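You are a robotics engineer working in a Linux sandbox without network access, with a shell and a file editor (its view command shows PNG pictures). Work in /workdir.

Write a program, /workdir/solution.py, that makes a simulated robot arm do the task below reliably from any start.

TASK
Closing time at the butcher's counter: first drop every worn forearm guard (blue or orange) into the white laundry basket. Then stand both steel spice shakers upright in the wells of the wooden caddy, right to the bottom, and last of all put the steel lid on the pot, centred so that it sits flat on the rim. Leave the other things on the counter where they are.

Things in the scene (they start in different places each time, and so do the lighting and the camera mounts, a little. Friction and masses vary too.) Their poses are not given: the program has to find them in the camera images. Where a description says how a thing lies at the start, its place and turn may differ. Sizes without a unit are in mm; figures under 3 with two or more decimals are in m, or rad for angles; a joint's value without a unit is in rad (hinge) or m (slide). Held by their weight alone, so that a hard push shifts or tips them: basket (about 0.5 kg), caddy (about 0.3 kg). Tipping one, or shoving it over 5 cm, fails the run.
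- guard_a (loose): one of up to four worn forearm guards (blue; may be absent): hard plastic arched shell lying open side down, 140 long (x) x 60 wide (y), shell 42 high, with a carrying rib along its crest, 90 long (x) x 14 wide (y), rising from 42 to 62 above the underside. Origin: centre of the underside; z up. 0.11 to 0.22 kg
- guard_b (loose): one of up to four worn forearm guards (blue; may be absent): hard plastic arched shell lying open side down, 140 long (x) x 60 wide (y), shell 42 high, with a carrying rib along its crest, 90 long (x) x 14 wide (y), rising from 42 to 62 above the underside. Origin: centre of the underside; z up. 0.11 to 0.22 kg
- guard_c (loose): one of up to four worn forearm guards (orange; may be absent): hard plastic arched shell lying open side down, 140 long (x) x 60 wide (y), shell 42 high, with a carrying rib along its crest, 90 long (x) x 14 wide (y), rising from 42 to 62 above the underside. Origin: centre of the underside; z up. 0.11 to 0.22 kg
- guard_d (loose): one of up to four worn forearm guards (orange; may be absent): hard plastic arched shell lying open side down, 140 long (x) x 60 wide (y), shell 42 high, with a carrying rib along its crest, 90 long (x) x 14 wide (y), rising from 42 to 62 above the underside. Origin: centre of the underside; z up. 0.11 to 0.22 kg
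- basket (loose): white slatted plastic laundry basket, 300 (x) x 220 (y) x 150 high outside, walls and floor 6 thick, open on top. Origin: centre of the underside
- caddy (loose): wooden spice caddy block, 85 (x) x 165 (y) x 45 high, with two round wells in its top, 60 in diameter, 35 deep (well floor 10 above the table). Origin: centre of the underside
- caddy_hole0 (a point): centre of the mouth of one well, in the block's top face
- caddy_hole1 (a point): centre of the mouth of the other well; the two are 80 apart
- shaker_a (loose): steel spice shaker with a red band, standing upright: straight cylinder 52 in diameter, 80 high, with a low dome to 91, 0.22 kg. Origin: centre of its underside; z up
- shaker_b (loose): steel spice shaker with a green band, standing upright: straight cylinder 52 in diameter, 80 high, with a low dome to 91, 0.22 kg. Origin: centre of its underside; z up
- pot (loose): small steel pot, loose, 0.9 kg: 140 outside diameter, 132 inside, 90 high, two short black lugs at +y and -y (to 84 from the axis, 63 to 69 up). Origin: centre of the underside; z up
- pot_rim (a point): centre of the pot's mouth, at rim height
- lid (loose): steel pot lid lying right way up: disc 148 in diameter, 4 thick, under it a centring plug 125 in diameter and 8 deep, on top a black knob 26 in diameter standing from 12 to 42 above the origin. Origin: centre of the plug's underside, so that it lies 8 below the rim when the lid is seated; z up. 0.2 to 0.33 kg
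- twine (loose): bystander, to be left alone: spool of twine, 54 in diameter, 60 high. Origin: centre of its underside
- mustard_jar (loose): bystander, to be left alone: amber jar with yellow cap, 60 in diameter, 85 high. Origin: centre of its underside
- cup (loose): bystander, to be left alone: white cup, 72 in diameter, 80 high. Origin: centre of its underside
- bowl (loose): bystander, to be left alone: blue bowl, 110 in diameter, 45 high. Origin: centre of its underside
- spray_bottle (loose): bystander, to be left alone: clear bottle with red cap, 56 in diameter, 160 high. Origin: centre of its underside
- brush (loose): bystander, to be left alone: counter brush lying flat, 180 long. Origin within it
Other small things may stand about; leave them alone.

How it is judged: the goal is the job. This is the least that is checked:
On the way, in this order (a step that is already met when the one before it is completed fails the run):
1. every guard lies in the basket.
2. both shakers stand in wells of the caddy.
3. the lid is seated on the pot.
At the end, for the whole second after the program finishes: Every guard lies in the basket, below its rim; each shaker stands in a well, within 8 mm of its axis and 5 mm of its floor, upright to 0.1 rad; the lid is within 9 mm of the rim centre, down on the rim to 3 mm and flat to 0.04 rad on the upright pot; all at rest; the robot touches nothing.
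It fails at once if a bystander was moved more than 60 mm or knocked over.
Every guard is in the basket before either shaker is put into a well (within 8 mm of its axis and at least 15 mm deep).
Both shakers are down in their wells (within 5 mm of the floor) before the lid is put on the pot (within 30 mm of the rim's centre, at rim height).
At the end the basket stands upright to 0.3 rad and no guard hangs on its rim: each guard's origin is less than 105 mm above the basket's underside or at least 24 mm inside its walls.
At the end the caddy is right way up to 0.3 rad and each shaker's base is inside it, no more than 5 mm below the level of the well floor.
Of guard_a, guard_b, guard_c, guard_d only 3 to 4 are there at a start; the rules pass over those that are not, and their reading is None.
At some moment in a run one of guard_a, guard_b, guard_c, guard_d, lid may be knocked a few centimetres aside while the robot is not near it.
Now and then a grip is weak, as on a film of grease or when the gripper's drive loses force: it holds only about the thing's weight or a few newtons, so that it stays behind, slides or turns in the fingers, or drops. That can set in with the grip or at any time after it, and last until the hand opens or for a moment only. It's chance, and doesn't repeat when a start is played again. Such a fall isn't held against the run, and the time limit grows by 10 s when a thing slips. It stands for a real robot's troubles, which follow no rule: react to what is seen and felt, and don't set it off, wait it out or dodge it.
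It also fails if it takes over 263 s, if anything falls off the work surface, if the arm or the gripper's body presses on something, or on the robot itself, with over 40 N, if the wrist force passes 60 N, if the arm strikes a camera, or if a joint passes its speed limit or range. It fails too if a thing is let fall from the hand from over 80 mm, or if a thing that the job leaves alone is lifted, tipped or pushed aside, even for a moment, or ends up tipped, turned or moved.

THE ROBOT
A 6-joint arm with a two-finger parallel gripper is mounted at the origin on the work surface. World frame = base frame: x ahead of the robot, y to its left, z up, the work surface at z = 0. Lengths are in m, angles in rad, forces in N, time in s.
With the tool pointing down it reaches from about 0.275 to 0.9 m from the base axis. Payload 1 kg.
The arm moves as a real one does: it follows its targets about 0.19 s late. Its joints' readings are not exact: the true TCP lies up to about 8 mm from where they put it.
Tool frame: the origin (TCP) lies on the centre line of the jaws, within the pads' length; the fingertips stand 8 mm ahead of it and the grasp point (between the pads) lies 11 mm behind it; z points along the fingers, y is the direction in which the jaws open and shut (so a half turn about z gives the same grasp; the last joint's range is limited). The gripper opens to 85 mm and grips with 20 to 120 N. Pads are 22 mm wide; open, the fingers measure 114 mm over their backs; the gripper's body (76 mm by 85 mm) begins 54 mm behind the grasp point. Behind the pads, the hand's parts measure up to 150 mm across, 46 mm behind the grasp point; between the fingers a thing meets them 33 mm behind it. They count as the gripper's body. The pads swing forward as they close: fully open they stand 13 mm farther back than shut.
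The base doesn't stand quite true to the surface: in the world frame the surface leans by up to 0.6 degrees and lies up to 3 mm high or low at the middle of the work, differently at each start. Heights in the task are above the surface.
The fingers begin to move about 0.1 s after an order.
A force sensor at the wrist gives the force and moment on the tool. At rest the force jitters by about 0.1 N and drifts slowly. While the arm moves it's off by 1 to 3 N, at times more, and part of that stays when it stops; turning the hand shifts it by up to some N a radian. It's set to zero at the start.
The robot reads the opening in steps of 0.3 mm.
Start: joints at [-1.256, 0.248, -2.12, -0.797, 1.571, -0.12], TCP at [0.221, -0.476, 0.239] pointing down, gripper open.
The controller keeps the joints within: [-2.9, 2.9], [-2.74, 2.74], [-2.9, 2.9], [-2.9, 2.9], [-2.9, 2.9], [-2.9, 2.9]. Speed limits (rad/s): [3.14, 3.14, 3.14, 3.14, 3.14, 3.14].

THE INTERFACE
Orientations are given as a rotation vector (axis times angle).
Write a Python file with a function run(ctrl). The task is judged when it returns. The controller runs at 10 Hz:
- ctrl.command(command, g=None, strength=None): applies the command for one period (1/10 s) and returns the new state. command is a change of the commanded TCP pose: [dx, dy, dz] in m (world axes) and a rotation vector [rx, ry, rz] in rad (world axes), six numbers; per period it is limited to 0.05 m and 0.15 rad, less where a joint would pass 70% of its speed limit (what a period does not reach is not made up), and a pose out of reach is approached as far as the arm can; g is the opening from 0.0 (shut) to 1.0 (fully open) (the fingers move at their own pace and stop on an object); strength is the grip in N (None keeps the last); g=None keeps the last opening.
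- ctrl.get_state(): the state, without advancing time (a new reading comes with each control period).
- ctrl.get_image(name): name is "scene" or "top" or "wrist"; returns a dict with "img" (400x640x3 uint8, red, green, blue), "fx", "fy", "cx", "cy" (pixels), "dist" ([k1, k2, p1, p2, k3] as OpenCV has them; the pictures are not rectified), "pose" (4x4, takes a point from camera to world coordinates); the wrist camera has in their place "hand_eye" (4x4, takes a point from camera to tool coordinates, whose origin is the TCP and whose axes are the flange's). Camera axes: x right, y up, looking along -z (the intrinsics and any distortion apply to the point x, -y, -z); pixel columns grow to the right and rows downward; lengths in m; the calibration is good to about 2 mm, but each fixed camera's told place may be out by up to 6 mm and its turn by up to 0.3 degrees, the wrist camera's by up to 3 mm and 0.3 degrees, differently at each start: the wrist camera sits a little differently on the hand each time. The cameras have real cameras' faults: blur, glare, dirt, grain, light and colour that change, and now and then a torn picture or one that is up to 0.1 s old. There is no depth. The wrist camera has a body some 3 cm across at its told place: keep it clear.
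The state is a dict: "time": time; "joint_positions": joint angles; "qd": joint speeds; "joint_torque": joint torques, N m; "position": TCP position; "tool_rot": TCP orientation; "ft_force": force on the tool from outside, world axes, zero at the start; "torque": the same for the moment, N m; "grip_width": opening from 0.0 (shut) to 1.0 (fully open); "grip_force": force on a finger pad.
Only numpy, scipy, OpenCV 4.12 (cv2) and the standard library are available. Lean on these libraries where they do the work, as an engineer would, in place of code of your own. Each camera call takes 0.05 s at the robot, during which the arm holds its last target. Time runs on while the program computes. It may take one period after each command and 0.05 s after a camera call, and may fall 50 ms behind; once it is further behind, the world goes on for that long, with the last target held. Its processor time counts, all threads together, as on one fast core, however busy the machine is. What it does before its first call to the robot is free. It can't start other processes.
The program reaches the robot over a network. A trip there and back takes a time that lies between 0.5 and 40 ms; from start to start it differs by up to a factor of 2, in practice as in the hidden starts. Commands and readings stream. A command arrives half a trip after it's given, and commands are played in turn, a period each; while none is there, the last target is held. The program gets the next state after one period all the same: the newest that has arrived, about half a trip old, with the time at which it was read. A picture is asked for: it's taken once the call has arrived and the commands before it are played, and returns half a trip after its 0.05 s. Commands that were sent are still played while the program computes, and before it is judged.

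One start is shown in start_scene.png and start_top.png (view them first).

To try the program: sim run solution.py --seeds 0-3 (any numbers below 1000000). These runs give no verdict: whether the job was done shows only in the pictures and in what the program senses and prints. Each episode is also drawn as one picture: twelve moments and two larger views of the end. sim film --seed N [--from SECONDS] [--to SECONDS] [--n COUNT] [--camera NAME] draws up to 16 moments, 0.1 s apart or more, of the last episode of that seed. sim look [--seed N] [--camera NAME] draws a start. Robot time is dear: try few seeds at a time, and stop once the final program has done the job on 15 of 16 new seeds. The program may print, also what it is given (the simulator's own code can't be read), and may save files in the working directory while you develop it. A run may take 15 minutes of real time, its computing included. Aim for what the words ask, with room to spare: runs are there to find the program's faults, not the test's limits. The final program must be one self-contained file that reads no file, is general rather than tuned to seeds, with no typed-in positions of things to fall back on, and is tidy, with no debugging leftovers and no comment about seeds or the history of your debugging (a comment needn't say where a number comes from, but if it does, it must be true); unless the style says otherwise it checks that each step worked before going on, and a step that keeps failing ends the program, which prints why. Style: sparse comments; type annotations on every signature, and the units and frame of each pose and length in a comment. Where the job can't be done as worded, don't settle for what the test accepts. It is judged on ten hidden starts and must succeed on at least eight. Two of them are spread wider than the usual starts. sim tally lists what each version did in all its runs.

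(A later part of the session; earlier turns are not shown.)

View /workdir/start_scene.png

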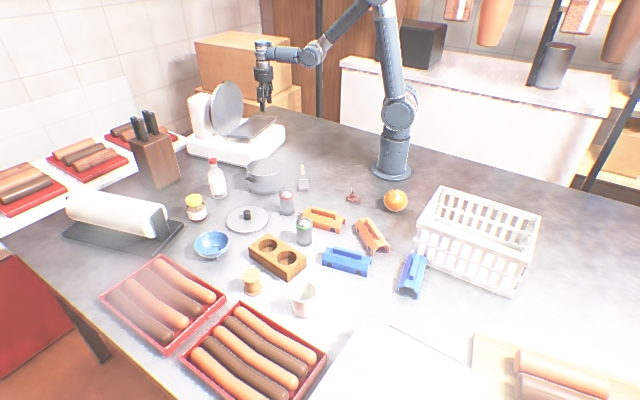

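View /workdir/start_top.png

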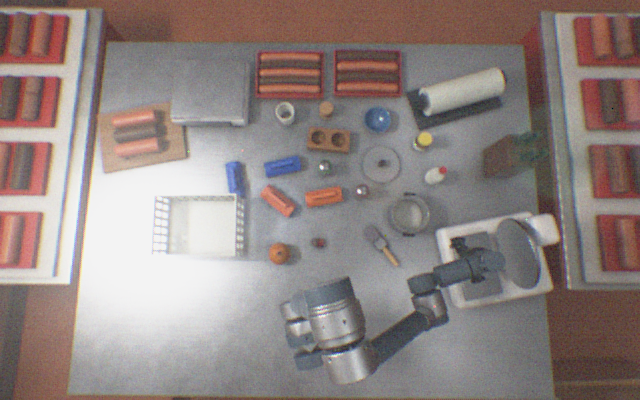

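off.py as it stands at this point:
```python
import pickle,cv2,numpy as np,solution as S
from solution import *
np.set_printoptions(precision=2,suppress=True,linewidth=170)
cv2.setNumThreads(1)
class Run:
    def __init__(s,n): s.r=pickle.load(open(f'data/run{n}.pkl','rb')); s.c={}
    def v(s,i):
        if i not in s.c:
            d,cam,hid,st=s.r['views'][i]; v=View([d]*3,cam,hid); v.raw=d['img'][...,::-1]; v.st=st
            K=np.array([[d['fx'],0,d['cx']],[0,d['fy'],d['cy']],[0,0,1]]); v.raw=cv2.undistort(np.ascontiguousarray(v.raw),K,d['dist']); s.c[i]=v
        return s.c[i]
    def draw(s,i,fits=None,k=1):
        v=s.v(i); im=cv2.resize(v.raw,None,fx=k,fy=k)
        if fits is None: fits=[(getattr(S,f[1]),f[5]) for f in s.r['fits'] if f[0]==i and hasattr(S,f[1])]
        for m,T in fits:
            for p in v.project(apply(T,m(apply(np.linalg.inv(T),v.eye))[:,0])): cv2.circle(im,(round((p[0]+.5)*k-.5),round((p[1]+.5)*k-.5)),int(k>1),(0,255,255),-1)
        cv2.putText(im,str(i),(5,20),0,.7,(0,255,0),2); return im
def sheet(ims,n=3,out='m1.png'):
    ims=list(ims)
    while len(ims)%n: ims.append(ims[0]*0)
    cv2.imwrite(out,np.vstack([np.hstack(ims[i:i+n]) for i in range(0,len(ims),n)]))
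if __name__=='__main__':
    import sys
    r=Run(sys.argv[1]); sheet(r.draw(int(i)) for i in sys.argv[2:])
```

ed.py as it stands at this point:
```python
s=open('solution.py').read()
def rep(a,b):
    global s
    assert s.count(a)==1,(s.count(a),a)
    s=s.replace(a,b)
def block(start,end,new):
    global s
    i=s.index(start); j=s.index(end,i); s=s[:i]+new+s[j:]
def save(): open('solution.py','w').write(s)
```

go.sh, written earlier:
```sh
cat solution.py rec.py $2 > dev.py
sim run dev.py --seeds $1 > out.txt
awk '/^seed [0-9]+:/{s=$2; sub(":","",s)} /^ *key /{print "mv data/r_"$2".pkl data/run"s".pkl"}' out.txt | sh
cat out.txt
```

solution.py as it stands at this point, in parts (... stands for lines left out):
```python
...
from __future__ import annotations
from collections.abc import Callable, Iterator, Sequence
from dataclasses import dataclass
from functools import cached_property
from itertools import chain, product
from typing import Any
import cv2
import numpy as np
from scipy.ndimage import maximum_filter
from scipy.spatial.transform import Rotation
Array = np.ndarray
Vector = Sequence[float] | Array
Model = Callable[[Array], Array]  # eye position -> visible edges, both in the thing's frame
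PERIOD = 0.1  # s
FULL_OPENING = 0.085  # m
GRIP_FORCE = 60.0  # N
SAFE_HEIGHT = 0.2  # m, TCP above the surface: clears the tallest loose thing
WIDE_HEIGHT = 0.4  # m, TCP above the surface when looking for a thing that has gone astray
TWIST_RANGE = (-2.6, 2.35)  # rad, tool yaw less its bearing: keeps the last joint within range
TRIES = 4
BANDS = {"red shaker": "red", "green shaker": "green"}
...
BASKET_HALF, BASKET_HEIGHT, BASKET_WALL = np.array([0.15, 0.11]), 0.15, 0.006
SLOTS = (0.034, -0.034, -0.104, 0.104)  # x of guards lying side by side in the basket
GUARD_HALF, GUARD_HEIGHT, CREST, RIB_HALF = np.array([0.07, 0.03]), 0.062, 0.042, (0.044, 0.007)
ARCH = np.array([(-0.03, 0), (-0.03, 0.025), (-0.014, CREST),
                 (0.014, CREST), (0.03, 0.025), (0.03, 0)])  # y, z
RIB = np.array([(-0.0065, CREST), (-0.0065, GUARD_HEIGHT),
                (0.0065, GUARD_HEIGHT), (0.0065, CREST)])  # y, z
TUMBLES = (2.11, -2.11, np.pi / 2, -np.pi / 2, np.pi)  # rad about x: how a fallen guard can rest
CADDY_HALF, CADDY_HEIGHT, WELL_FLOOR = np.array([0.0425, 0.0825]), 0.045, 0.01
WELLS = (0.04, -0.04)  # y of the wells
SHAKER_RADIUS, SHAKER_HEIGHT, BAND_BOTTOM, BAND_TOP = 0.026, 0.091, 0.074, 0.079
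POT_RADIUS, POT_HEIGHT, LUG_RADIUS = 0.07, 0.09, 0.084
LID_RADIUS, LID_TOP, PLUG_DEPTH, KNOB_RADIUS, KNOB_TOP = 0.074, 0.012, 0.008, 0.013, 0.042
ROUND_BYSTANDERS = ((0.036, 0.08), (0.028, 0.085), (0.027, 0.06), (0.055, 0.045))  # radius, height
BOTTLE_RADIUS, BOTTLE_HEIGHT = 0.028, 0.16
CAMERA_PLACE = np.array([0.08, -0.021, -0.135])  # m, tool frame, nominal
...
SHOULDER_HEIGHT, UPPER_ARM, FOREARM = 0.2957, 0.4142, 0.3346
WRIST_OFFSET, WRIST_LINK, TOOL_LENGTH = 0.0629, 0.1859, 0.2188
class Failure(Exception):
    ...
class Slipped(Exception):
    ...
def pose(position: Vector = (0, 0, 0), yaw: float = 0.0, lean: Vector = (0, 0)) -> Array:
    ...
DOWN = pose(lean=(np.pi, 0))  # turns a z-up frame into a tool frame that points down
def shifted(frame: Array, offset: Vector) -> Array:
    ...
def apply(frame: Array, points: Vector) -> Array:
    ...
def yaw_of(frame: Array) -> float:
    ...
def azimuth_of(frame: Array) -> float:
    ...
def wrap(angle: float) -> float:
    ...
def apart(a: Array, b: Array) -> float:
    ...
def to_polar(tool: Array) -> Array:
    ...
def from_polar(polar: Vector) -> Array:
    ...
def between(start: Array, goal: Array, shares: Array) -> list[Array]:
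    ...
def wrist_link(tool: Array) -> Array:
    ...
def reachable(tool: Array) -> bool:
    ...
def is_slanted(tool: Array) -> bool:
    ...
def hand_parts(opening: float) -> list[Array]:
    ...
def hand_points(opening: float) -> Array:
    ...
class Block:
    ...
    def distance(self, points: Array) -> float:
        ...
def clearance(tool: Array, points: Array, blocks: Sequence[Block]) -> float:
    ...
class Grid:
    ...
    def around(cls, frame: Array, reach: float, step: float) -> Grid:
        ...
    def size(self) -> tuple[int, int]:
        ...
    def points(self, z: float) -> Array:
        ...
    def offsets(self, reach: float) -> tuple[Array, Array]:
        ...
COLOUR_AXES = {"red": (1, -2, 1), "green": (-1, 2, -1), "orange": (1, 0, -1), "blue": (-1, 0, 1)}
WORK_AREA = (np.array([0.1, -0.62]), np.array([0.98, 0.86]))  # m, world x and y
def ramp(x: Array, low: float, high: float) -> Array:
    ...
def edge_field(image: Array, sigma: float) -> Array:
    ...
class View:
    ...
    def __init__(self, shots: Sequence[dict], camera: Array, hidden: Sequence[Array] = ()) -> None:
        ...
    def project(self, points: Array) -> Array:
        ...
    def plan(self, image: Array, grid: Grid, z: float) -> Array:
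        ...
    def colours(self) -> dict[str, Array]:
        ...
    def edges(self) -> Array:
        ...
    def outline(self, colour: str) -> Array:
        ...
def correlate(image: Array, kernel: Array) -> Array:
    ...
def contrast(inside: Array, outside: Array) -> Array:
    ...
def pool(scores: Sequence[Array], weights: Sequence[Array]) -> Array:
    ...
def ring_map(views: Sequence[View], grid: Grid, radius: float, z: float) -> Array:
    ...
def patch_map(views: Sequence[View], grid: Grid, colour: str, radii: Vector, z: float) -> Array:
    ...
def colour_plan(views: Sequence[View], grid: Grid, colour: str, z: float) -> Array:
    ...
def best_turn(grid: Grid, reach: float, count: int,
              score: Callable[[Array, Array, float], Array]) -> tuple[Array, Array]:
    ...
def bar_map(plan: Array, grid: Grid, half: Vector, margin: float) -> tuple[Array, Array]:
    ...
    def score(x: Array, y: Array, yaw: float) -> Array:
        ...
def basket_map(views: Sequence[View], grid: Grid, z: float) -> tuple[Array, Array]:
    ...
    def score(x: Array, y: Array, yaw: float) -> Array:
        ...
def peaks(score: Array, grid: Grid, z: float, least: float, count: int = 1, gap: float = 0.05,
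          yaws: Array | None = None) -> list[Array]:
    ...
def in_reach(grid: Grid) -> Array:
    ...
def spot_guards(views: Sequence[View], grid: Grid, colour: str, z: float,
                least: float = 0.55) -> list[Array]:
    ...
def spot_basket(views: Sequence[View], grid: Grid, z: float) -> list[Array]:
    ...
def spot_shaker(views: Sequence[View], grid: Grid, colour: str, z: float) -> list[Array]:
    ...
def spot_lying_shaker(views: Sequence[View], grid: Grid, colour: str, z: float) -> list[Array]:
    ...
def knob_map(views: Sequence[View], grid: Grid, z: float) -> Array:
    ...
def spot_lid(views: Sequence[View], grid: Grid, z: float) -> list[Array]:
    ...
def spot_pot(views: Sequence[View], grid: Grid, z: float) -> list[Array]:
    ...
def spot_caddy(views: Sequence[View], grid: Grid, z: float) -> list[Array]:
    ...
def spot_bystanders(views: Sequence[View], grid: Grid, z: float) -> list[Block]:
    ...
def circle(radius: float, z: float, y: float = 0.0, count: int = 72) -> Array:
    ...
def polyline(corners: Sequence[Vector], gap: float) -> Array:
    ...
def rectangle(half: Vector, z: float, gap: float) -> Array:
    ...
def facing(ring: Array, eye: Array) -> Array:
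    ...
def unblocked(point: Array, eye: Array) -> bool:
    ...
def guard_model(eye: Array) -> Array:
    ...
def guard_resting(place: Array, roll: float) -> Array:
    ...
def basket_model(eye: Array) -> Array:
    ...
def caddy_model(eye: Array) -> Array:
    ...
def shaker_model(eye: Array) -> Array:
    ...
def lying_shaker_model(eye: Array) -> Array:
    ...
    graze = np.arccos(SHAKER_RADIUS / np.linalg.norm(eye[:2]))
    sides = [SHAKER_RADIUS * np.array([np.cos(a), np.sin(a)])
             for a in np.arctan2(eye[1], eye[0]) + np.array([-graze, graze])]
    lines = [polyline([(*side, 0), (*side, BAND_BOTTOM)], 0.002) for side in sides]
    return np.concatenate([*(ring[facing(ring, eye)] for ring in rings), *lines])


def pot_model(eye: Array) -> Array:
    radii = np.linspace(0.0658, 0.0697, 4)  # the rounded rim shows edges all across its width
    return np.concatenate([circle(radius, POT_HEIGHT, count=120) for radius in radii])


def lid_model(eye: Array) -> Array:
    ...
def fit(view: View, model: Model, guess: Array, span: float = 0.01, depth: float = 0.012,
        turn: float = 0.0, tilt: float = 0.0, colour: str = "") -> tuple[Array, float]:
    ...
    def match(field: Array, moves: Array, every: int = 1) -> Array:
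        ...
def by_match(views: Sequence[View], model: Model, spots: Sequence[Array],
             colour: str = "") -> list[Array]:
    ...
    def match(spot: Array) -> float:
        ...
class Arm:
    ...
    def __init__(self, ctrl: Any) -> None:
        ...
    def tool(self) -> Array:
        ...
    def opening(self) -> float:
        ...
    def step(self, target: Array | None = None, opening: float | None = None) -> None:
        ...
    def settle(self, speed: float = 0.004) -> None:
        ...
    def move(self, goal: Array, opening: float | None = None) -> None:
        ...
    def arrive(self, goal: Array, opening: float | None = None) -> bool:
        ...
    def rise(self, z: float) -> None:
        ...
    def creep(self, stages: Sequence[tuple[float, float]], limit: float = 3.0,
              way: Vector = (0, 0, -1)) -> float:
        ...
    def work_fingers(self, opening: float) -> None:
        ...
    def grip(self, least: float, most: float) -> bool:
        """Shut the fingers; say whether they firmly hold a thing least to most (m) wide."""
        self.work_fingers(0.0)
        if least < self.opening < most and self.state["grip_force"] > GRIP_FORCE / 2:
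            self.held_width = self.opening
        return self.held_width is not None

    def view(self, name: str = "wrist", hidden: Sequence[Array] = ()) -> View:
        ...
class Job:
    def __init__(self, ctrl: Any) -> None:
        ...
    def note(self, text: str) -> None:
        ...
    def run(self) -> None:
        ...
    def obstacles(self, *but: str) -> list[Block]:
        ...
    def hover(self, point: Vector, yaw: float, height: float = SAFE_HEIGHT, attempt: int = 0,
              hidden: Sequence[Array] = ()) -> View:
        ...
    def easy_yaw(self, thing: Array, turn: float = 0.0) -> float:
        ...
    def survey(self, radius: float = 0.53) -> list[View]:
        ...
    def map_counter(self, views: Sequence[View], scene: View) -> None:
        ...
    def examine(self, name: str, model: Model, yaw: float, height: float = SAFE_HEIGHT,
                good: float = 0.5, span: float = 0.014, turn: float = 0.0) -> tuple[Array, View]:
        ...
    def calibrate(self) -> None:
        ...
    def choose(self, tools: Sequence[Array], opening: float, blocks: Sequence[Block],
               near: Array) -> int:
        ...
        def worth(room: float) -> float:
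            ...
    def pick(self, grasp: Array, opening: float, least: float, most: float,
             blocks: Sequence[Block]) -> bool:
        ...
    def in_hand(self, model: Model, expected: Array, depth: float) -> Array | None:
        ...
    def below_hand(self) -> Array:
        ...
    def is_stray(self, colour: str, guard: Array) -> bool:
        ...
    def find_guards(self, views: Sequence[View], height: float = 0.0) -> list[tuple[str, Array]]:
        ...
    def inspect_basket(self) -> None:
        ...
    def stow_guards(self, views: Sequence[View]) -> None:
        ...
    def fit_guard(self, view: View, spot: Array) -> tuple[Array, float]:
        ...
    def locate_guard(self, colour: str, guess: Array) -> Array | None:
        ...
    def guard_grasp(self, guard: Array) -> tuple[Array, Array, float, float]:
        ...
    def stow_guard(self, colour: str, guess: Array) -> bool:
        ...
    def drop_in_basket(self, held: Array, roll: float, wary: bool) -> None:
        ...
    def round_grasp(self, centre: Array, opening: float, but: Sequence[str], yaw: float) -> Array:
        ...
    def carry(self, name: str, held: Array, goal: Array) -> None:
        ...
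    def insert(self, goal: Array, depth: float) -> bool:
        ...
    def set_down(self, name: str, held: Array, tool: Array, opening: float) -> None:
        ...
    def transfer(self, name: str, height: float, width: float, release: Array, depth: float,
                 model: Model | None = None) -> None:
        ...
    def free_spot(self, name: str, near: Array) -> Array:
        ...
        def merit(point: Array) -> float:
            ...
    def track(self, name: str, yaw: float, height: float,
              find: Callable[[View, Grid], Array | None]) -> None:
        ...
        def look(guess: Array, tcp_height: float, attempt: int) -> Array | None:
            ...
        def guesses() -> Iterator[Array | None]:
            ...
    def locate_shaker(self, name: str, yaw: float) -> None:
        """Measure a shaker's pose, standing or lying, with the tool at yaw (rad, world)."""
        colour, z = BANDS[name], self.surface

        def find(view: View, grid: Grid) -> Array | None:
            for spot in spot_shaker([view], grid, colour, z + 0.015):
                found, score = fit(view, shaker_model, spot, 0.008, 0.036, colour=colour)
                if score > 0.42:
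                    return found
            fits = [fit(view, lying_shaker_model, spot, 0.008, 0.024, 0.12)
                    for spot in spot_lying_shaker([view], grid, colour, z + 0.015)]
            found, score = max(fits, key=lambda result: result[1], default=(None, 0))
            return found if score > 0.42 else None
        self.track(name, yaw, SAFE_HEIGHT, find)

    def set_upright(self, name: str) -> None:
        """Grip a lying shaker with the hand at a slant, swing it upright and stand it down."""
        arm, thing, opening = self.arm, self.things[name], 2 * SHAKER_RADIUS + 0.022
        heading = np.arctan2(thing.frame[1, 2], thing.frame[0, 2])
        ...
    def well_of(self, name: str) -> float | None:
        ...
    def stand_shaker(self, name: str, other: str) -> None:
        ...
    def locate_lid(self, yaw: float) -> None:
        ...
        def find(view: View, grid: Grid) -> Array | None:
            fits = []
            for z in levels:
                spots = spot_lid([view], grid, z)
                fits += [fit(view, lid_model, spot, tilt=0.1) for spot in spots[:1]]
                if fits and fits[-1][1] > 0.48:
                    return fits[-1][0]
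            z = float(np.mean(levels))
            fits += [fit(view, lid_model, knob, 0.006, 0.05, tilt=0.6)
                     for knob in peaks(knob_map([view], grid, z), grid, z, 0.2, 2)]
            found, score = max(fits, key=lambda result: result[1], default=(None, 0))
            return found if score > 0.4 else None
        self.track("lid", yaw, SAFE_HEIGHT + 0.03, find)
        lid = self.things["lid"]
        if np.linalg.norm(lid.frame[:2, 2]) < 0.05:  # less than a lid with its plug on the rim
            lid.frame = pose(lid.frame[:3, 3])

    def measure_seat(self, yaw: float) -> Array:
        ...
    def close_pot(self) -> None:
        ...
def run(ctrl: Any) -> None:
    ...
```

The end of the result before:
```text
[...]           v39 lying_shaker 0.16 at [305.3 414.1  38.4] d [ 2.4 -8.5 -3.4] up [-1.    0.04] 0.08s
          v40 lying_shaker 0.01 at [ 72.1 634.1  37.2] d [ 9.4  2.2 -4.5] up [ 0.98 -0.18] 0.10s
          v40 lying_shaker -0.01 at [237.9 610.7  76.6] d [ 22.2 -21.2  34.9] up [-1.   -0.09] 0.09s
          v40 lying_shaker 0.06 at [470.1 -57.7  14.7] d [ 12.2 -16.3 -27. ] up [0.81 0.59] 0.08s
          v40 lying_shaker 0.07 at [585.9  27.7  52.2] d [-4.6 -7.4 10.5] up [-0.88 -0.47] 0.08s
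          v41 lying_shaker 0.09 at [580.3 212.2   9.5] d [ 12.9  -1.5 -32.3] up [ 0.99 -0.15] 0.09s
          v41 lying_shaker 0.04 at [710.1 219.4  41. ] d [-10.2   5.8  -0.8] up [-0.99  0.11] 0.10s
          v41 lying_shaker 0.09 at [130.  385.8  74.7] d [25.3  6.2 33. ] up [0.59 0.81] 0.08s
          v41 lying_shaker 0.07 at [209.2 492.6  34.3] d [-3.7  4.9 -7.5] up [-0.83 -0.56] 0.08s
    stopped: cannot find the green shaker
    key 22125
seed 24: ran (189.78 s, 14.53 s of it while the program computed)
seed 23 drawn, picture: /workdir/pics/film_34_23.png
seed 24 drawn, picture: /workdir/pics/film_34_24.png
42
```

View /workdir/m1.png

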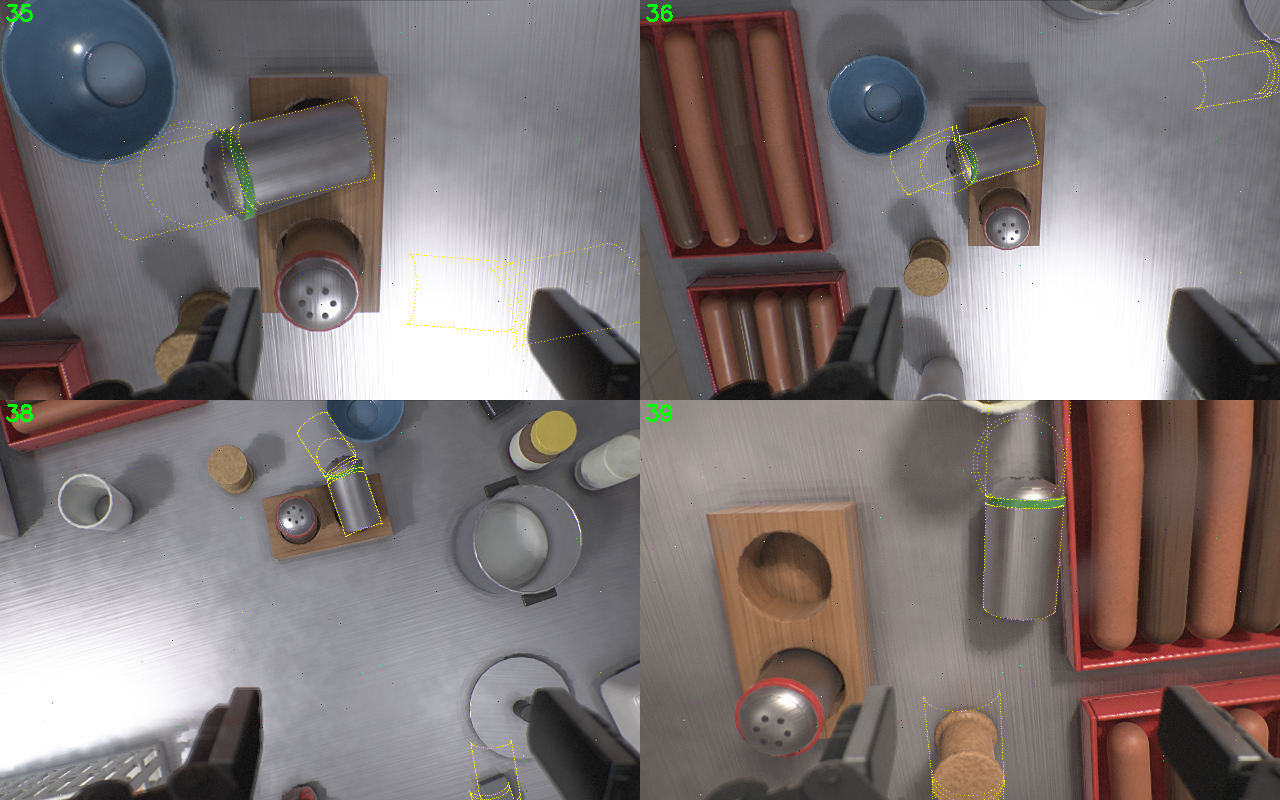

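```bash
cd /workdir && cat > t5.py <<'E'
from off import *
import time
r=Run(23); ims=[]
z=-0.0015
for i in (35,36,37,38,39):
    v=r.v(i); g=Grid.around(pose((0.62,-0.2,0)),0.14,0.002)
    t=time.process_time()
    res=[]
    for spot in spot_lying_shaker([v],g,'green',z+CADDY_HEIGHT)[:2]:
        band=apply(spot,(0,0,BAND_BOTTOM))
        axis=np.cross(spot[:3,2],(0,0,1))[:2]
        for a in (-0.3,0,0.3,0.6,0.9):
            guess=pose(band,lean=a*axis)@shifted(spot,-band)
            f,s=fit(v,lying_shaker_model,guess,0.008,0.03,0.12,0.1)
            res.append((s,a,f)); print(i,a,round(s,2),f[:3,3]*1000,f[:3,2])
    s,a,f=max(res,key=lambda x:x[0]); print('best',s,time.process_time()-t)
    ims.append(r.draw(i,[(lying_shaker_model,f)]))
sheet(ims,3)
E
python3 t5.py
```

View /workdir/m1.png

```text
35 -0.3 0.27 [ 616.36 -185.03   70.54] [ 0.99  0.13 -0.07]
35 0 0.46 [ 625.8  -204.8    36.16] [0.95 0.15 0.26]
35 0.3 0.61 [ 630.53 -204.48   48.26] [0.88 0.1  0.46]
35 0.6 0.51 [ 632.14 -203.06   43.08] [0.82 0.07 0.56]
35 0.9 0.37 [ 635.31 -196.26   25.94] [ 0.63 -0.06  0.77]
35 -0.3 0.27 [ 770.21 -184.63   94.83] [-0.89 -0.12 -0.43]
35 0 0.22 [ 781.12 -177.99   53.71] [-0.98 -0.1  -0.19]
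35 0.3 0.24 [ 773.08 -181.4    68.77] [-0.98 -0.19  0.1 ]
35 0.6 0.24 [ 733.14 -189.53   24.71] [-0.7  -0.03  0.72]
35 0.9 0.41 [ 705.14 -177.92   21.32] [-0.37 -0.21  0.9 ]
best 0.6066722869873047 9.539509073000001
36 -0.3 0.36 [ 624.9  -212.57   78.61] [0.97 0.25 0.  ]
36 0 0.5 [ 622.18 -203.39   42.64] [0.94 0.14 0.31]
36 0.3 0.62 [ 629.76 -202.52   46.78] [0.88 0.1  0.46]
36 0.6 0.62 [ 630.14 -203.09   49.28] [0.88 0.1  0.46]
36 0.9 0.45 [ 634.07 -200.96   43.84] [ 0.7  -0.    0.71]
36 -0.3 0.22 [ 766.34 -186.67   94.14] [-0.91 -0.06 -0.41]
36 0 0.21 [ 764.43 -181.16   70.21] [-0.91 -0.41 -0.08]
36 0.3 0.19 [ 767.38 -181.6    72.37] [-0.9  -0.29  0.33]
36 0.6 0.2 [ 766.94 -180.3    68.8 ] [-0.86 -0.33  0.39]
36 0.9 0.25 [ 726.26 -174.75  -13.24] [-0.44 -0.23  0.87]
best 0.6211559772491455 9.367011165000001
37 -0.3 0.45 [ 634.19 -206.84   84.95] [ 0.92  0.23 -0.32]
37 0 0.41 [ 631.31 -204.72   66.91] [ 0.97  0.21 -0.08]
37 0.3 0.47 [ 632.06 -200.66   45.2 ] [0.87 0.09 0.48]
37 0.6 0.47 [ 631.86 -200.97   46.54] [0.87 0.09 0.49]
37 0.9 0.38 [ 643.99 -195.58   22.64] [ 0.5  -0.02  0.87]
37 -0.3 0.23 [ 768.2  -182.2    93.84] [-0.96 -0.15 -0.23]
37 0 0.33 [ 765.15 -179.03   72.29] [-0.95 -0.23  0.2 ]
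37 0.3 0.35 [ 747.29 -183.38   60.2 ] [-0.83 -0.21  0.52]
37 0.6 0.42 [ 722.38 -184.72   50.56] [-0.6  -0.23  0.76]
37 0.9 0.56 [ 718.61 -183.18   22.06] [-0.43 -0.19  0.88]
best 0.5614860653877258 9.773126019
38 -0.3 0.38 [ 630.77 -201.59   63.71] [ 0.97  0.02 -0.24]
38 0 0.49 [ 625.35 -207.03   25.66] [0.95 0.1  0.28]
38 0.3 0.56 [ 627.85 -205.1    37.13] [0.89 0.11 0.43]
38 0.6 0.47 [ 631.13 -206.24   29.74] [0.82 0.12 0.55]
38 0.9 0.43 [ 636.63 -206.15   27.36] [0.5  0.14 0.85]
38 -0.3 0.18 [ 756.58 -179.56  125.47] [-0.96 -0.1  -0.25]
38 0 0.15 [ 762.82 -178.35   95.68] [-0.98 -0.   -0.22]
38 0.3 0.23 [ 768.06 -186.89   -1.14] [-0.84 -0.16  0.51]
38 0.6 0.24 [ 769.17 -187.79   -6.12] [-0.85 -0.16  0.51]
38 0.9 0.32 [ 721.75 -199.55   10.37] [-0.46  0.03  0.89]
best 0.5621169209480286 9.916569787999997
39 -0.3 0.34 [ 598.29 -177.52  114.76] [ 0.94 -0.19 -0.29]
39 0 0.47 [ 622.41 -219.23   23.74] [0.96 0.04 0.28]
39 0.3 0.55 [ 625.45 -210.49   41.07] [0.89 0.11 0.45]
39 0.6 0.45 [ 628.42 -213.06   37.02] [0.81 0.18 0.56]
39 0.9 0.36 [ 631.43 -215.18   33.19] [0.58 0.3  0.76]
39 -0.3 0.26 [ 755.19 -176.78  123.85] [-0.97  0.05 -0.23]
39 0 0.26 [ 755.96 -178.17  122.57] [-0.97  0.06 -0.25]
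39 0.3 0.18 [ 763.85 -200.25   80.63] [-1.    0.02  0.07]
39 0.6 0.18 [ 741.98 -231.08  -17.1 ] [-0.72 -0.03  0.7 ]
39 0.9 0.21 [ 729.87 -215.9    12.84] [-0.49  0.08  0.87]
best 0.5545282959938049 9.484974390999994
```

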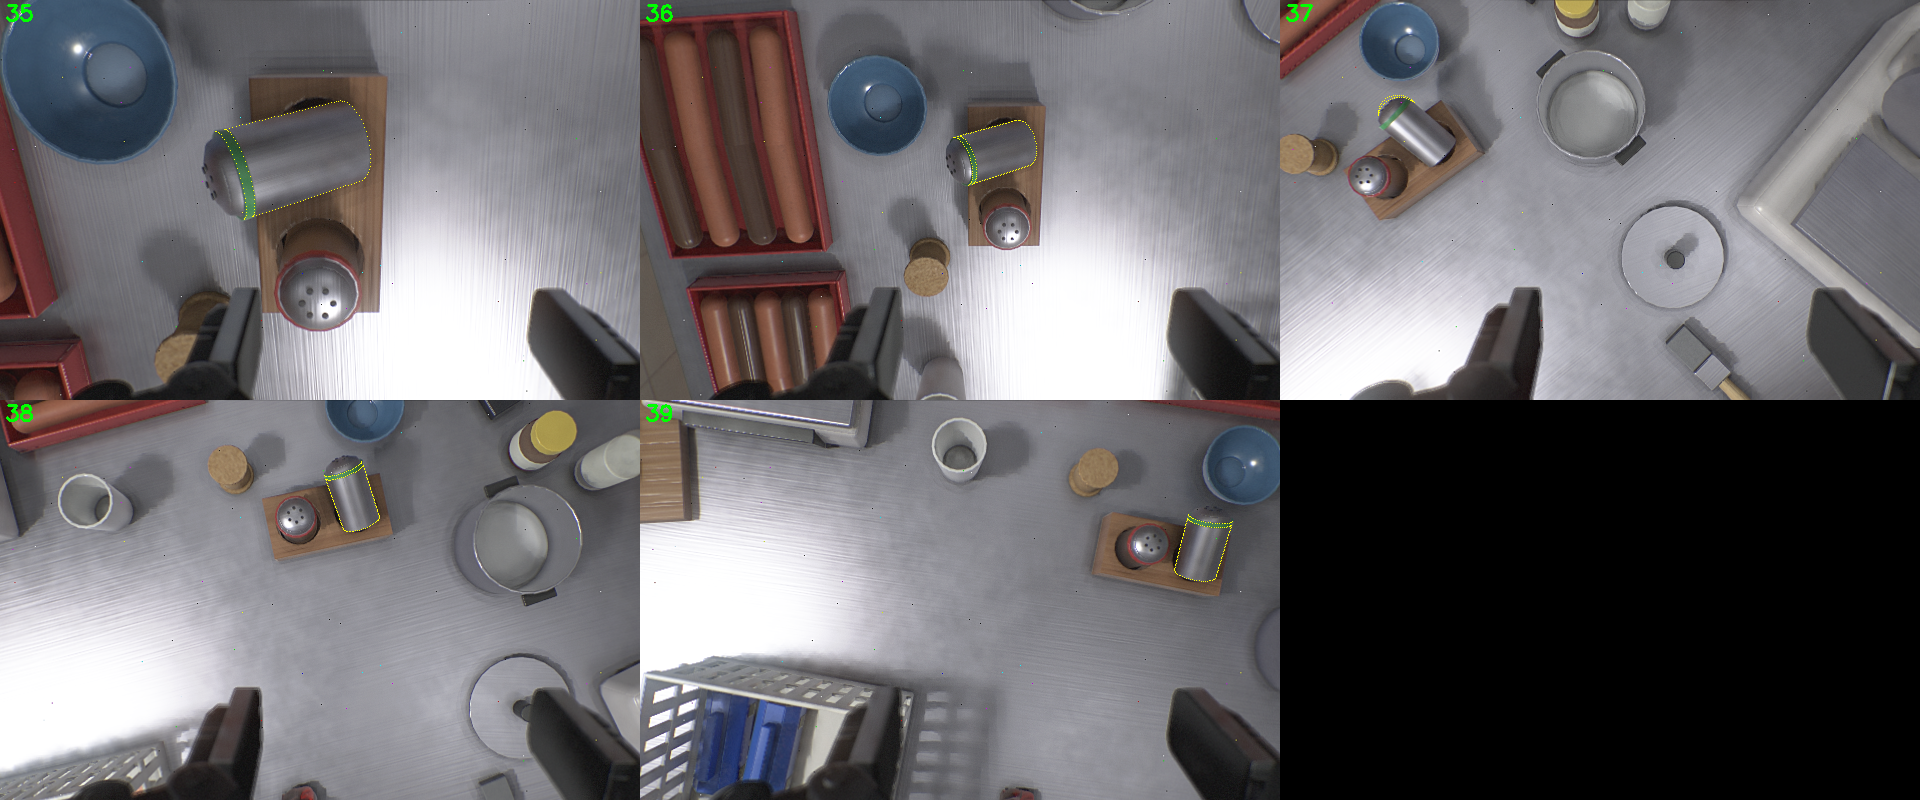

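```bash
cd /workdir && cat > e9.py <<'E'
from ed import *
rep('''            found, score = max(fits, key=lambda result: result[1], default=(None, 0))
            return found if score > 0.42 else None
        self.track(name, yaw, SAFE_HEIGHT, find)
''','''            found, score = max(fits, key=lambda result: result[1], default=(None, 0))
            if 0.25 < score < 0.52 and self.things["caddy"].distance(found[None, :3, 3]) < 0.06:
                fits += [fit(view, lying_shaker_model, shaker_leaning(found, angle),
                             0.006, 0.024, 0.08, 0.1) for angle in (0.15, 0.45, 0.75)]
                found, score = max(fits, key=lambda result: result[1])
            return found if score > 0.42 else None
        self.track(name, yaw, SAFE_HEIGHT, find)
''')
rep('''def pot_model(eye''','''def shaker_leaning(lying: Array, angle: float) -> Array:
    """The pose of a lying shaker with its foot swung down by angle (rad) about its band."""
    band = apply(lying, (0, 0, BAND_BOTTOM))
    return pose(band, lean=angle * np.cross(lying[:3, 2], (0, 0, 1))[:2]) @ shifted(lying, -band)


def pot_model(eye''')
rep('''        """Shut the fingers; say whether they firmly hold a thing least to most (m) wide."""
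        self.work_fingers(0.0)
        if least < self.opening < most and self.state["grip_force"] > GRIP_FORCE / 2:
            self.held_width = self.opening
''','''        """Shut the fingers; say whether they firmly hold a loose thing least to most (m) wide."""
        rest = np.array(self.state["ft_force"])
        self.work_fingers(0.0)
        loose = np.linalg.norm(self.state["ft_force"] - rest) < 25.0
        if loose and least < self.opening < most and self.state["grip_force"] > GRIP_FORCE / 2:
            self.held_width = self.opening
''')
rep('''"""Measure a shaker's pose, standing or lying, with the tool at yaw (rad, world)."""''','''"""Measure a shaker's pose, standing, lying or leaning, the tool at yaw (rad, world)."""''')
save()
E
python3 e9.py && cat > t5.py <<'E'
from off import *
import time
r=Run(23); ims=[]
z=-0.0015
for i in (35,36,37,38,39):
    v=r.v(i); g=Grid.around(pose((0.62,-0.2,0)),0.14,0.002)
    t=time.process_time()
    fits=[fit(v, lying_shaker_model, spot, 0.008, 0.024, 0.12) for spot in spot_lying_shaker([v], g, 'green', z + 0.015)]
    found,score=max(fits,key=lambda x:x[1]); s0=score
    fits += [fit(v, lying_shaker_model, shaker_leaning(found, angle), 0.006, 0.024, 0.08, 0.1) for angle in (0.15, 0.45, 0.75)]
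    f,s=max(fits,key=lambda x:x[1]); print(i,s0,s,f[:3,3]*1000,f[:3,2],time.process_time()-t)
E
python3 t5.py; awk 'length>100' solution.py; cat hook3.py; cat rec.py
```

```text
35 0.36631953716278076 0.6043406128883362 [ 630.73 -204.53   48.57] [0.88 0.1  0.46] 2.9313846550000004
36 0.3770502805709839 0.5126461386680603 [ 623.3  -197.43   20.41] [0.93 0.13 0.35] 2.7534519750000004
37 0.39603614807128906 0.46685683727264404 [ 633.05 -200.25   43.5 ] [0.87 0.09 0.49] 2.6573246049999995
38 0.3641776740550995 0.5664646029472351 [ 627.66 -204.42   41.74] [0.89 0.1  0.45] 2.7763532259999995
39 0.34470731019973755 0.5349874496459961 [ 625.15 -215.89   29.74] [0.92 0.08 0.4 ] 2.84160552
# drop a shaker in mid-carry, and the lid as it comes over the pot
_done={}; _J=[None]
_ji=Job.__init__
def _jinit(self,c): _ji(self,c); _J[0]=self
Job.__init__=_jinit
_st2=Arm.step
def _step2(self,target=None,opening=None):
    w=self.held_width
    if w and target is not None:
        kind='guard' if w<.018 else 'lid' if w<.03 else 'shaker' if w>.046 else 'x'
        if getattr(self,'p0',None) is None: self.p0=target[:2,3].copy()
        go=(kind=='shaker' and (np.linalg.norm(target[:2,3]-self.p0)>.04 if not _done.get('shaker') else not _done.get('s2') and len(_J[0].free_wells)==1 and _J[0].things['caddy'].distance(self.tool[None,:3,3]*(1,1,0))<.0 and _done.update(shaker=0,s2=1) is None)) or (kind=='lid' and apart(self.tool,_J[0].things['pot'].frame)<.09) or (kind=='guard' and _J[0].things['basket'].distance(self.tool[None,:3,3]*(1,1,0))<.05 and np.linalg.norm(target[:2,3]-self.p0)>.02)
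        if go and not _done.get(kind):
            _done[kind]=1; print('   DROP',kind,self.state['time'],self.state['position'])
            self.held_width=None; _st2(self,target,w+.03); _st2(self); _st2(self); self.p0=None; raise Slipped
    if not w: self.p0=None
    _st2(self,target,opening)
Arm.step=_step2

# ======== development recorder
import pickle as _pk, time as _tm
np.set_printoptions(precision=3,suppress=True,linewidth=170)
_REC=dict(views=[],states=[],fits=[]); _CT=[None]
_vi=View.__init__
def _init(self,shots,camera,hidden=()):
    a,b,c=(s['img'] for s in shots); d=dict(shots[0]); d['img']=np.maximum(np.minimum(a,b),np.minimum(np.maximum(a,b),c))
    self.idx=len(_REC['views']); _REC['views'].append((d,camera,hidden,_CT[0].get_state())); _vi(self,shots,camera,hidden)
View.__init__=_init
_fit=fit
def fit(view,model,guess,*a,**k):
    t=_tm.process_time(); f,s=_fit(view,model,guess,*a,**k)
    _REC['fits'].append((view.idx,model.__name__,guess,a,k,f,s))
    print(f"      v{view.idx} {model.__name__[:-6]} {s:.2f} at {(f[:3,3]*1e3).round(1)} d {((f-guess)[:3,3]*1e3).round(1)} up {f[:2,2].round(2)} {_tm.process_time()-t:.2f}s"); return f,s
_st=Arm.step
def _step(self,*a,**k):
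    try: _st(self,*a,**k)
    finally: _REC['states'].append((self.state,self.target[:3,3].copy(),self.held_width))
Arm.step=_step
_ch=Job.choose
def _choose(self,tools,opening,blocks,near):
    i=_ch(self,tools,opening,blocks,near); t=tools[i]; print(f"      choose room {clearance(t,hand_points(opening),blocks)*1e3:.0f} polar {to_polar(t)[3:].round(2)} off {apart(t,near)*1e3:.0f}"); return i
Job.choose=_choose
_cal=Job.calibrate
def _calib(self):
    print('   by',[(tuple((b.frame[:2,3]*1e3).round().astype(int).tolist()),int(b.height*1e3)) for b in self.bystanders]); _cal(self); self.note(f'cal {self.arm.camera_offset*1e3} surf {self.surface*1e3:.1f}')
Job.calibrate=_calib
_run=run
def run(ctrl):
    _CT[0]=ctrl
    try: _run(ctrl)
    finally:
        key=int(abs(_REC['views'][0][1][0,3])*1e5); print('key',key); _pk.dump(_REC,open(f'data/r_{key}.pkl','wb'))
_cr=Arm.creep
def _creep(self,stages,*a,**k):
    c=_cr(self,stages,*a,**k); print(f"      creep {c*1e3:.1f} of {sum(max(d,0) for d,v in stages)*1e3:.0f}"); return c
Arm.creep=_creep
_ib=Job.inspect_basket
def _insp(self): _ib(self); self.note(f'cover {self.cover.round(2)}')
Job.inspect_basket=_insp
```

```bash
cd /workdir && python3 - <<'E'
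import pickle,glob,numpy as np
for f in sorted(glob.glob('data/run*.pkl')):
    try: r=pickle.load(open(f,'rb')); S=r['states']
    except Exception as e: continue
    out=[]
    for i in range(12,len(S)):
        if len(S[i])==3 and S[i][2] and not S[i-1][2]:
            out.append(round(float(np.linalg.norm(S[i-1][0]['ft_force']-S[i-7][0]['ft_force']))))
    print(f,out)
E
bash go.sh 23 hook3.py | grep -v "^ *v[0-9]" | tail -50
```

```text
data/run0.pkl [2, 3, 1, 1, 2, 1]
data/run1.pkl [3, 5, 5, 10, 1, 1, 1, 5, 1, 2, 0, 1]
data/run12.pkl [1, 1, 1, 2, 2, 2, 1, 1, 1]
data/run13.pkl [1, 5, 2, 5, 2, 4, 2, 1, 1]
data/run14.pkl [2, 19, 2, 2, 8, 4, 3, 3, 3, 2]
data/run15.pkl [1, 1, 0, 2, 2, 2, 1]
data/run16.pkl [1, 4, 0, 2, 2, 1, 1]
data/run17.pkl [1, 4, 0, 1, 2, 2, 1]
data/run18.pkl [0, 2, 0, 2, 3, 1]
data/run19.pkl [1, 1, 1, 1, 4, 2]
data/run2.pkl [2, 1, 3, 2, 2, 1]
data/run20.pkl [2, 5, 1, 1, 2, 3, 1]
data/run21.pkl [1, 4, 2, 2, 1, 2]
data/run22.pkl [3, 1, 1, 0, 2, 1, 2, 1, 1]
data/run23.pkl [4, 2, 2, 3, 3, 2, 3, 1]
data/run24.pkl [1, 2, 1, 2, 2, 5, 3, 2, 1]
data/run25.pkl [2, 3, 2, 5, 2, 2, 1, 2, 1, 2, 44]
data/run3.pkl [0, 1, 3, 2, 2, 1, 2, 1, 3, 3, 3, 1]
data/run4.pkl [3, 1, 3, 4, 2, 3, 2, 1]
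data/run5.pkl [1, 3, 1, 2, 6, 1, 2, 1, 1, 1, 1]
       DROP guard 34.8917 [0.423 0.124 0.244]
      35.2 s  the orange guard slipped
      36.9 s  cover [0.18 0.82 0.   0.  ]
          choose room 57 polar [-0.92 -0.    0.  ] off 0
          creep 38.0 of 38
          creep 62.0 of 62
      54.8 s  blue guard dropped into the basket
          choose room 39 polar [-0.92 -0.    0.  ] off 0
          creep 38.0 of 38
          creep 62.0 of 62
      69.0 s  blue guard dropped into the basket
      70.9 s  cover [0.17 0.81 0.99 0.9 ]
      79.6 s  no guard is left outside the basket
          choose room 42 polar [-1.45  0.    0.  ] off 0
          choose room 33 polar [-1.49  0.    0.  ] off 0
          creep 38.0 of 38
       DROP shaker 89.8833 [ 0.544 -0.084  0.129]
      90.2 s  the red shaker slipped
          choose room 41 polar [ 0.07 -0.04 -0.35] off 1
          choose room 13 polar [ 1.49 -1.18  0.32] off 57
          creep 38.0 of 38
          creep 21.7 of 35
          choose room 23 polar [-1.47  0.    0.  ] off 0
          creep 38.0 of 38
          creep 62.5 of 72
     129.0 s  red shaker stands in a well
          choose room 27 polar [-1.34  0.    0.  ] off 0
          choose room 43 polar [-1.25  0.    0.  ] off 0
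          creep 38.0 of 38
       DROP shaker 137.3083 [ 0.608 -0.21   0.13 ]
     137.6 s  the green shaker slipped
          choose room 9 polar [ 0.39 -0.06  0.52] off 1
          choose room 14 polar [-2.45 -0.22  0.52] off 135
          creep 38.0 of 38
          creep 24.7 of 35
          choose room 21 polar [-2.23  0.    0.  ] off 0
          creep 38.0 of 38
          creep 64.4 of 72
     175.0 s  green shaker stands in a well
          choose room 51 polar [ 0.21 -0.    0.  ] off 0
          creep 38.0 of 38
       DROP lid 186.5417 [ 0.481 -0.393  0.147]
     186.8 s  the lid slipped
          choose room 15 polar [ 0.53 -0.    0.22] off 0
          creep 38.0 of 38
          creep 37.3 of 48
     201.6 s  lid sits on the pot
    key 22125
seed 23 drawn, picture: /workdir/pics/film_35_23.png
1 run
```

View /workdir/pics/film_35_23.png

```bash
cd /workdir && head -3 out.txt; md5sum solution.py; sim run solution.py --seeds 100-107 > fin1.txt; cat fin1.txt
```

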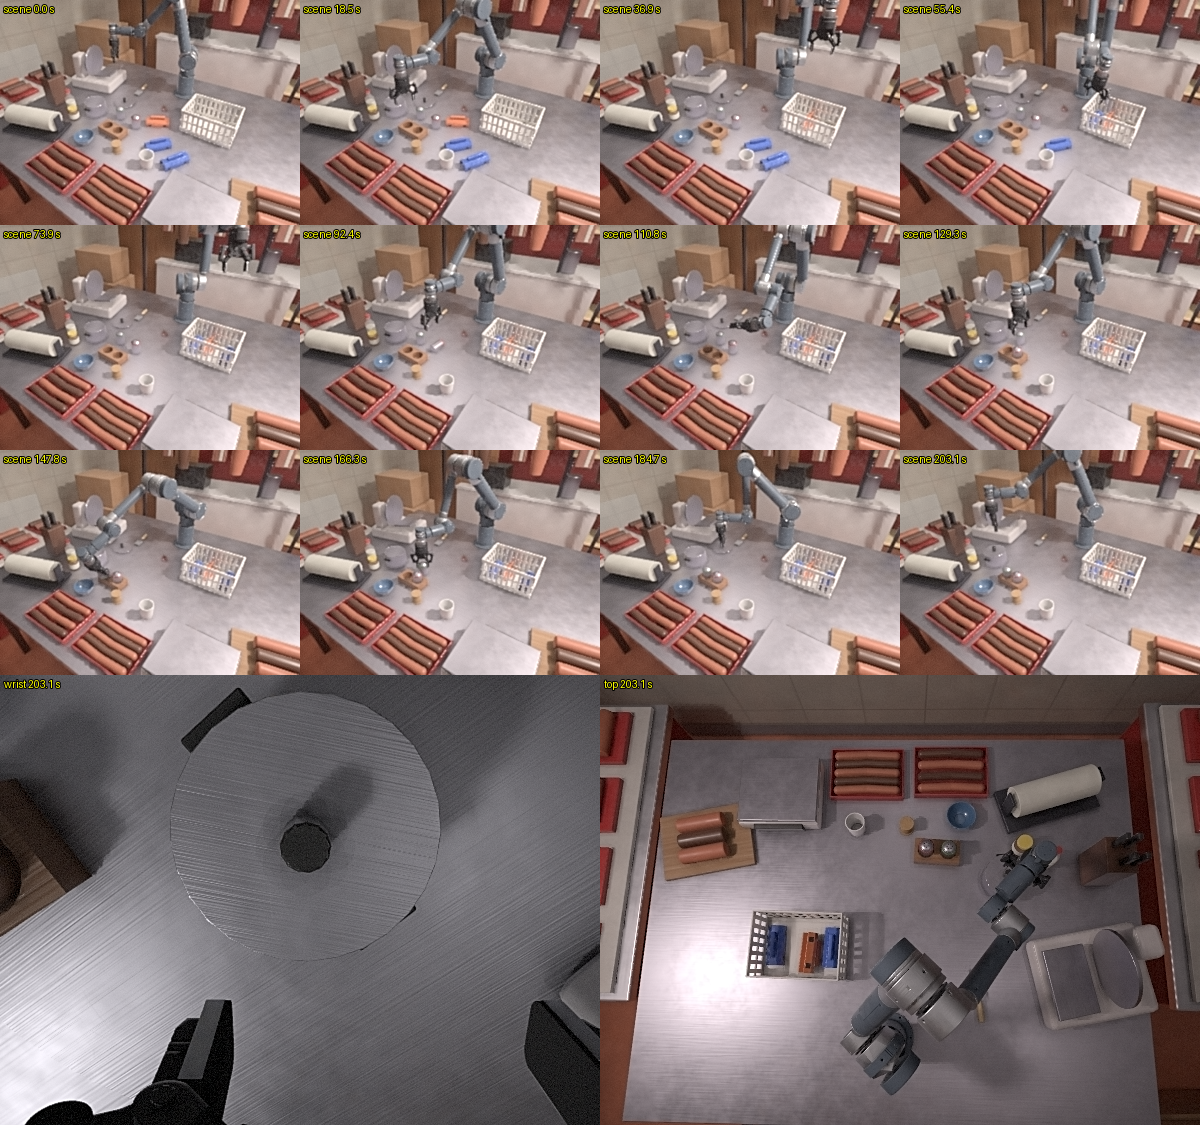

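```text
seed 23: ran (203.15 s, 11.05 s of it while the program computed)
  peaks (forces smoothed over 0.04 s; joint_speed as a share of its limit): {'wrist_N': 9.37, 'joint_speed': 0.51}
  printed:
e0a45e2ea149d0286dbe7a8242fe603c  solution.py
seed 100: ran (133.45 s, 8.37 s of it while the program computed)
  peaks (forces smoothed over 0.04 s; joint_speed as a share of its limit): {'wrist_N': 9.45, 'joint_speed': 0.42}
  printed:
      39.8 s  blue guard dropped into the basket
      54.7 s  orange guard dropped into the basket
      69.6 s  blue guard dropped into the basket
      80.2 s  no guard is left outside the basket
      98.3 s  red shaker stands in a well
     113.6 s  green shaker stands in a well
     131.9 s  lid sits on the pot
seed 101: ran (141.37 s, 8.18 s of it while the program computed)
  peaks (forces smoothed over 0.04 s; joint_speed as a share of its limit): {'wrist_N': 7.24, 'joint_speed': 0.42}
  printed:
      43.5 s  blue guard dropped into the basket
      57.9 s  orange guard dropped into the basket
      74.4 s  orange guard dropped into the basket
      85.2 s  no guard is left outside the basket
     106.4 s  red shaker stands in a well
     121.9 s  green shaker stands in a well
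     139.9 s  lid sits on the pot
seed 102: ran (157.09 s, 11.07 s of it while the program computed)
  peaks (forces smoothed over 0.04 s; joint_speed as a share of its limit): {'wrist_N': 8.24, 'joint_speed': 0.46}
  printed:
      38.9 s  orange guard dropped into the basket
      46.0 s  the blue guard slipped
      59.8 s  blue guard dropped into the basket
      74.0 s  blue guard dropped into the basket
      90.1 s  orange guard dropped into the basket
     100.9 s  no guard is left outside the basket
     122.0 s  red shaker stands in a well
     138.7 s  green shaker stands in a well
     155.6 s  lid sits on the pot
seed 103: ran (137.19 s, 8.06 s of it while the program computed)
  peaks (forces smoothed over 0.04 s; joint_speed as a share of its limit): {'wrist_N': 8.09, 'joint_speed': 0.42}
  printed:
      40.9 s  blue guard dropped into the basket
      57.8 s  orange guard dropped into the basket
      74.1 s  blue guard dropped into the basket
      84.8 s  no guard is left outside the basket
     103.9 s  red shaker stands in a well
     119.2 s  green shaker stands in a well
     135.7 s  lid sits on the pot
seed 104: ran (160.24 s, 9.03 s of it while the program computed)
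  peaks (forces smoothed over 0.04 s; joint_speed as a share of its limit): {'wrist_N': 8.34, 'joint_speed': 0.43}
  printed:
      40.8 s  blue guard dropped into the basket
      56.4 s  blue guard dropped into the basket
      70.5 s  orange guard dropped into the basket
      86.9 s  orange guard dropped into the basket
      98.5 s  no guard is left outside the basket
     108.8 s  the red shaker slipped
     124.9 s  red shaker stands in a well
     142.1 s  green shaker stands in a well
     158.7 s  lid sits on the pot
seed 105: ran (145.92 s, 8.39 s of it while the program computed)
  peaks (forces smoothed over 0.04 s; joint_speed as a share of its limit): {'wrist_N': 8.38, 'joint_speed': 0.43}
  printed:
      38.7 s  blue guard dropped into the basket
      52.5 s  orange guard dropped into the basket
      67.2 s  orange guard dropped into the basket
      81.9 s  blue guard dropped into the basket
      92.6 s  no guard is left outside the basket
     111.2 s  red shaker stands in a well
     127.8 s  green shaker stands in a well
     144.4 s  lid sits on the pot
seed 106: ran (149.95 s, 7.8 s of it while the program computed)
  peaks (forces smoothed over 0.04 s; joint_speed as a share of its limit): {'wrist_N': 9.15, 'joint_speed': 0.44}
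  printed:
      40.1 s  blue guard dropped into the basket
      54.0 s  blue guard dropped into the basket
      69.8 s  orange guard dropped into the basket
      87.6 s  orange guard dropped into the basket
      97.3 s  no guard is left outside the basket
     115.5 s  red shaker stands in a well
     131.7 s  green shaker stands in a well
     148.4 s  lid sits on the pot
seed 107: ran (146.23 s, 8.29 s of it while the program computed)
  peaks (forces smoothed over 0.04 s; joint_speed as a share of its limit): {'wrist_N': 5.89, 'joint_speed': 0.42}
  printed:
      39.4 s  orange guard dropped into the basket
      55.6 s  orange guard dropped into the basket
      71.6 s  blue guard dropped into the basket
      83.2 s  no guard is left outside the basket
     103.2 s  red shaker stands in a well
     118.6 s  green shaker stands in a well
     128.2 s  the lid slipped
     144.8 s  lid sits on the pot
seed 100 drawn, picture: /workdir/pics/film_43_100.png
seed 101 drawn, picture: /workdir/pics/film_43_101.png
seed 102 drawn, picture: /workdir/pics/film_43_102.png
seed 103 drawn, picture: /workdir/pics/film_43_103.png
seed 104 drawn, picture: /workdir/pics/film_43_104.png
seed 105 drawn, picture: /workdir/pics/film_43_105.png
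seed 106 drawn, picture: /workdir/pics/film_43_106.png
seed 107 drawn, picture: /workdir/pics/film_43_107.png
8 run
```

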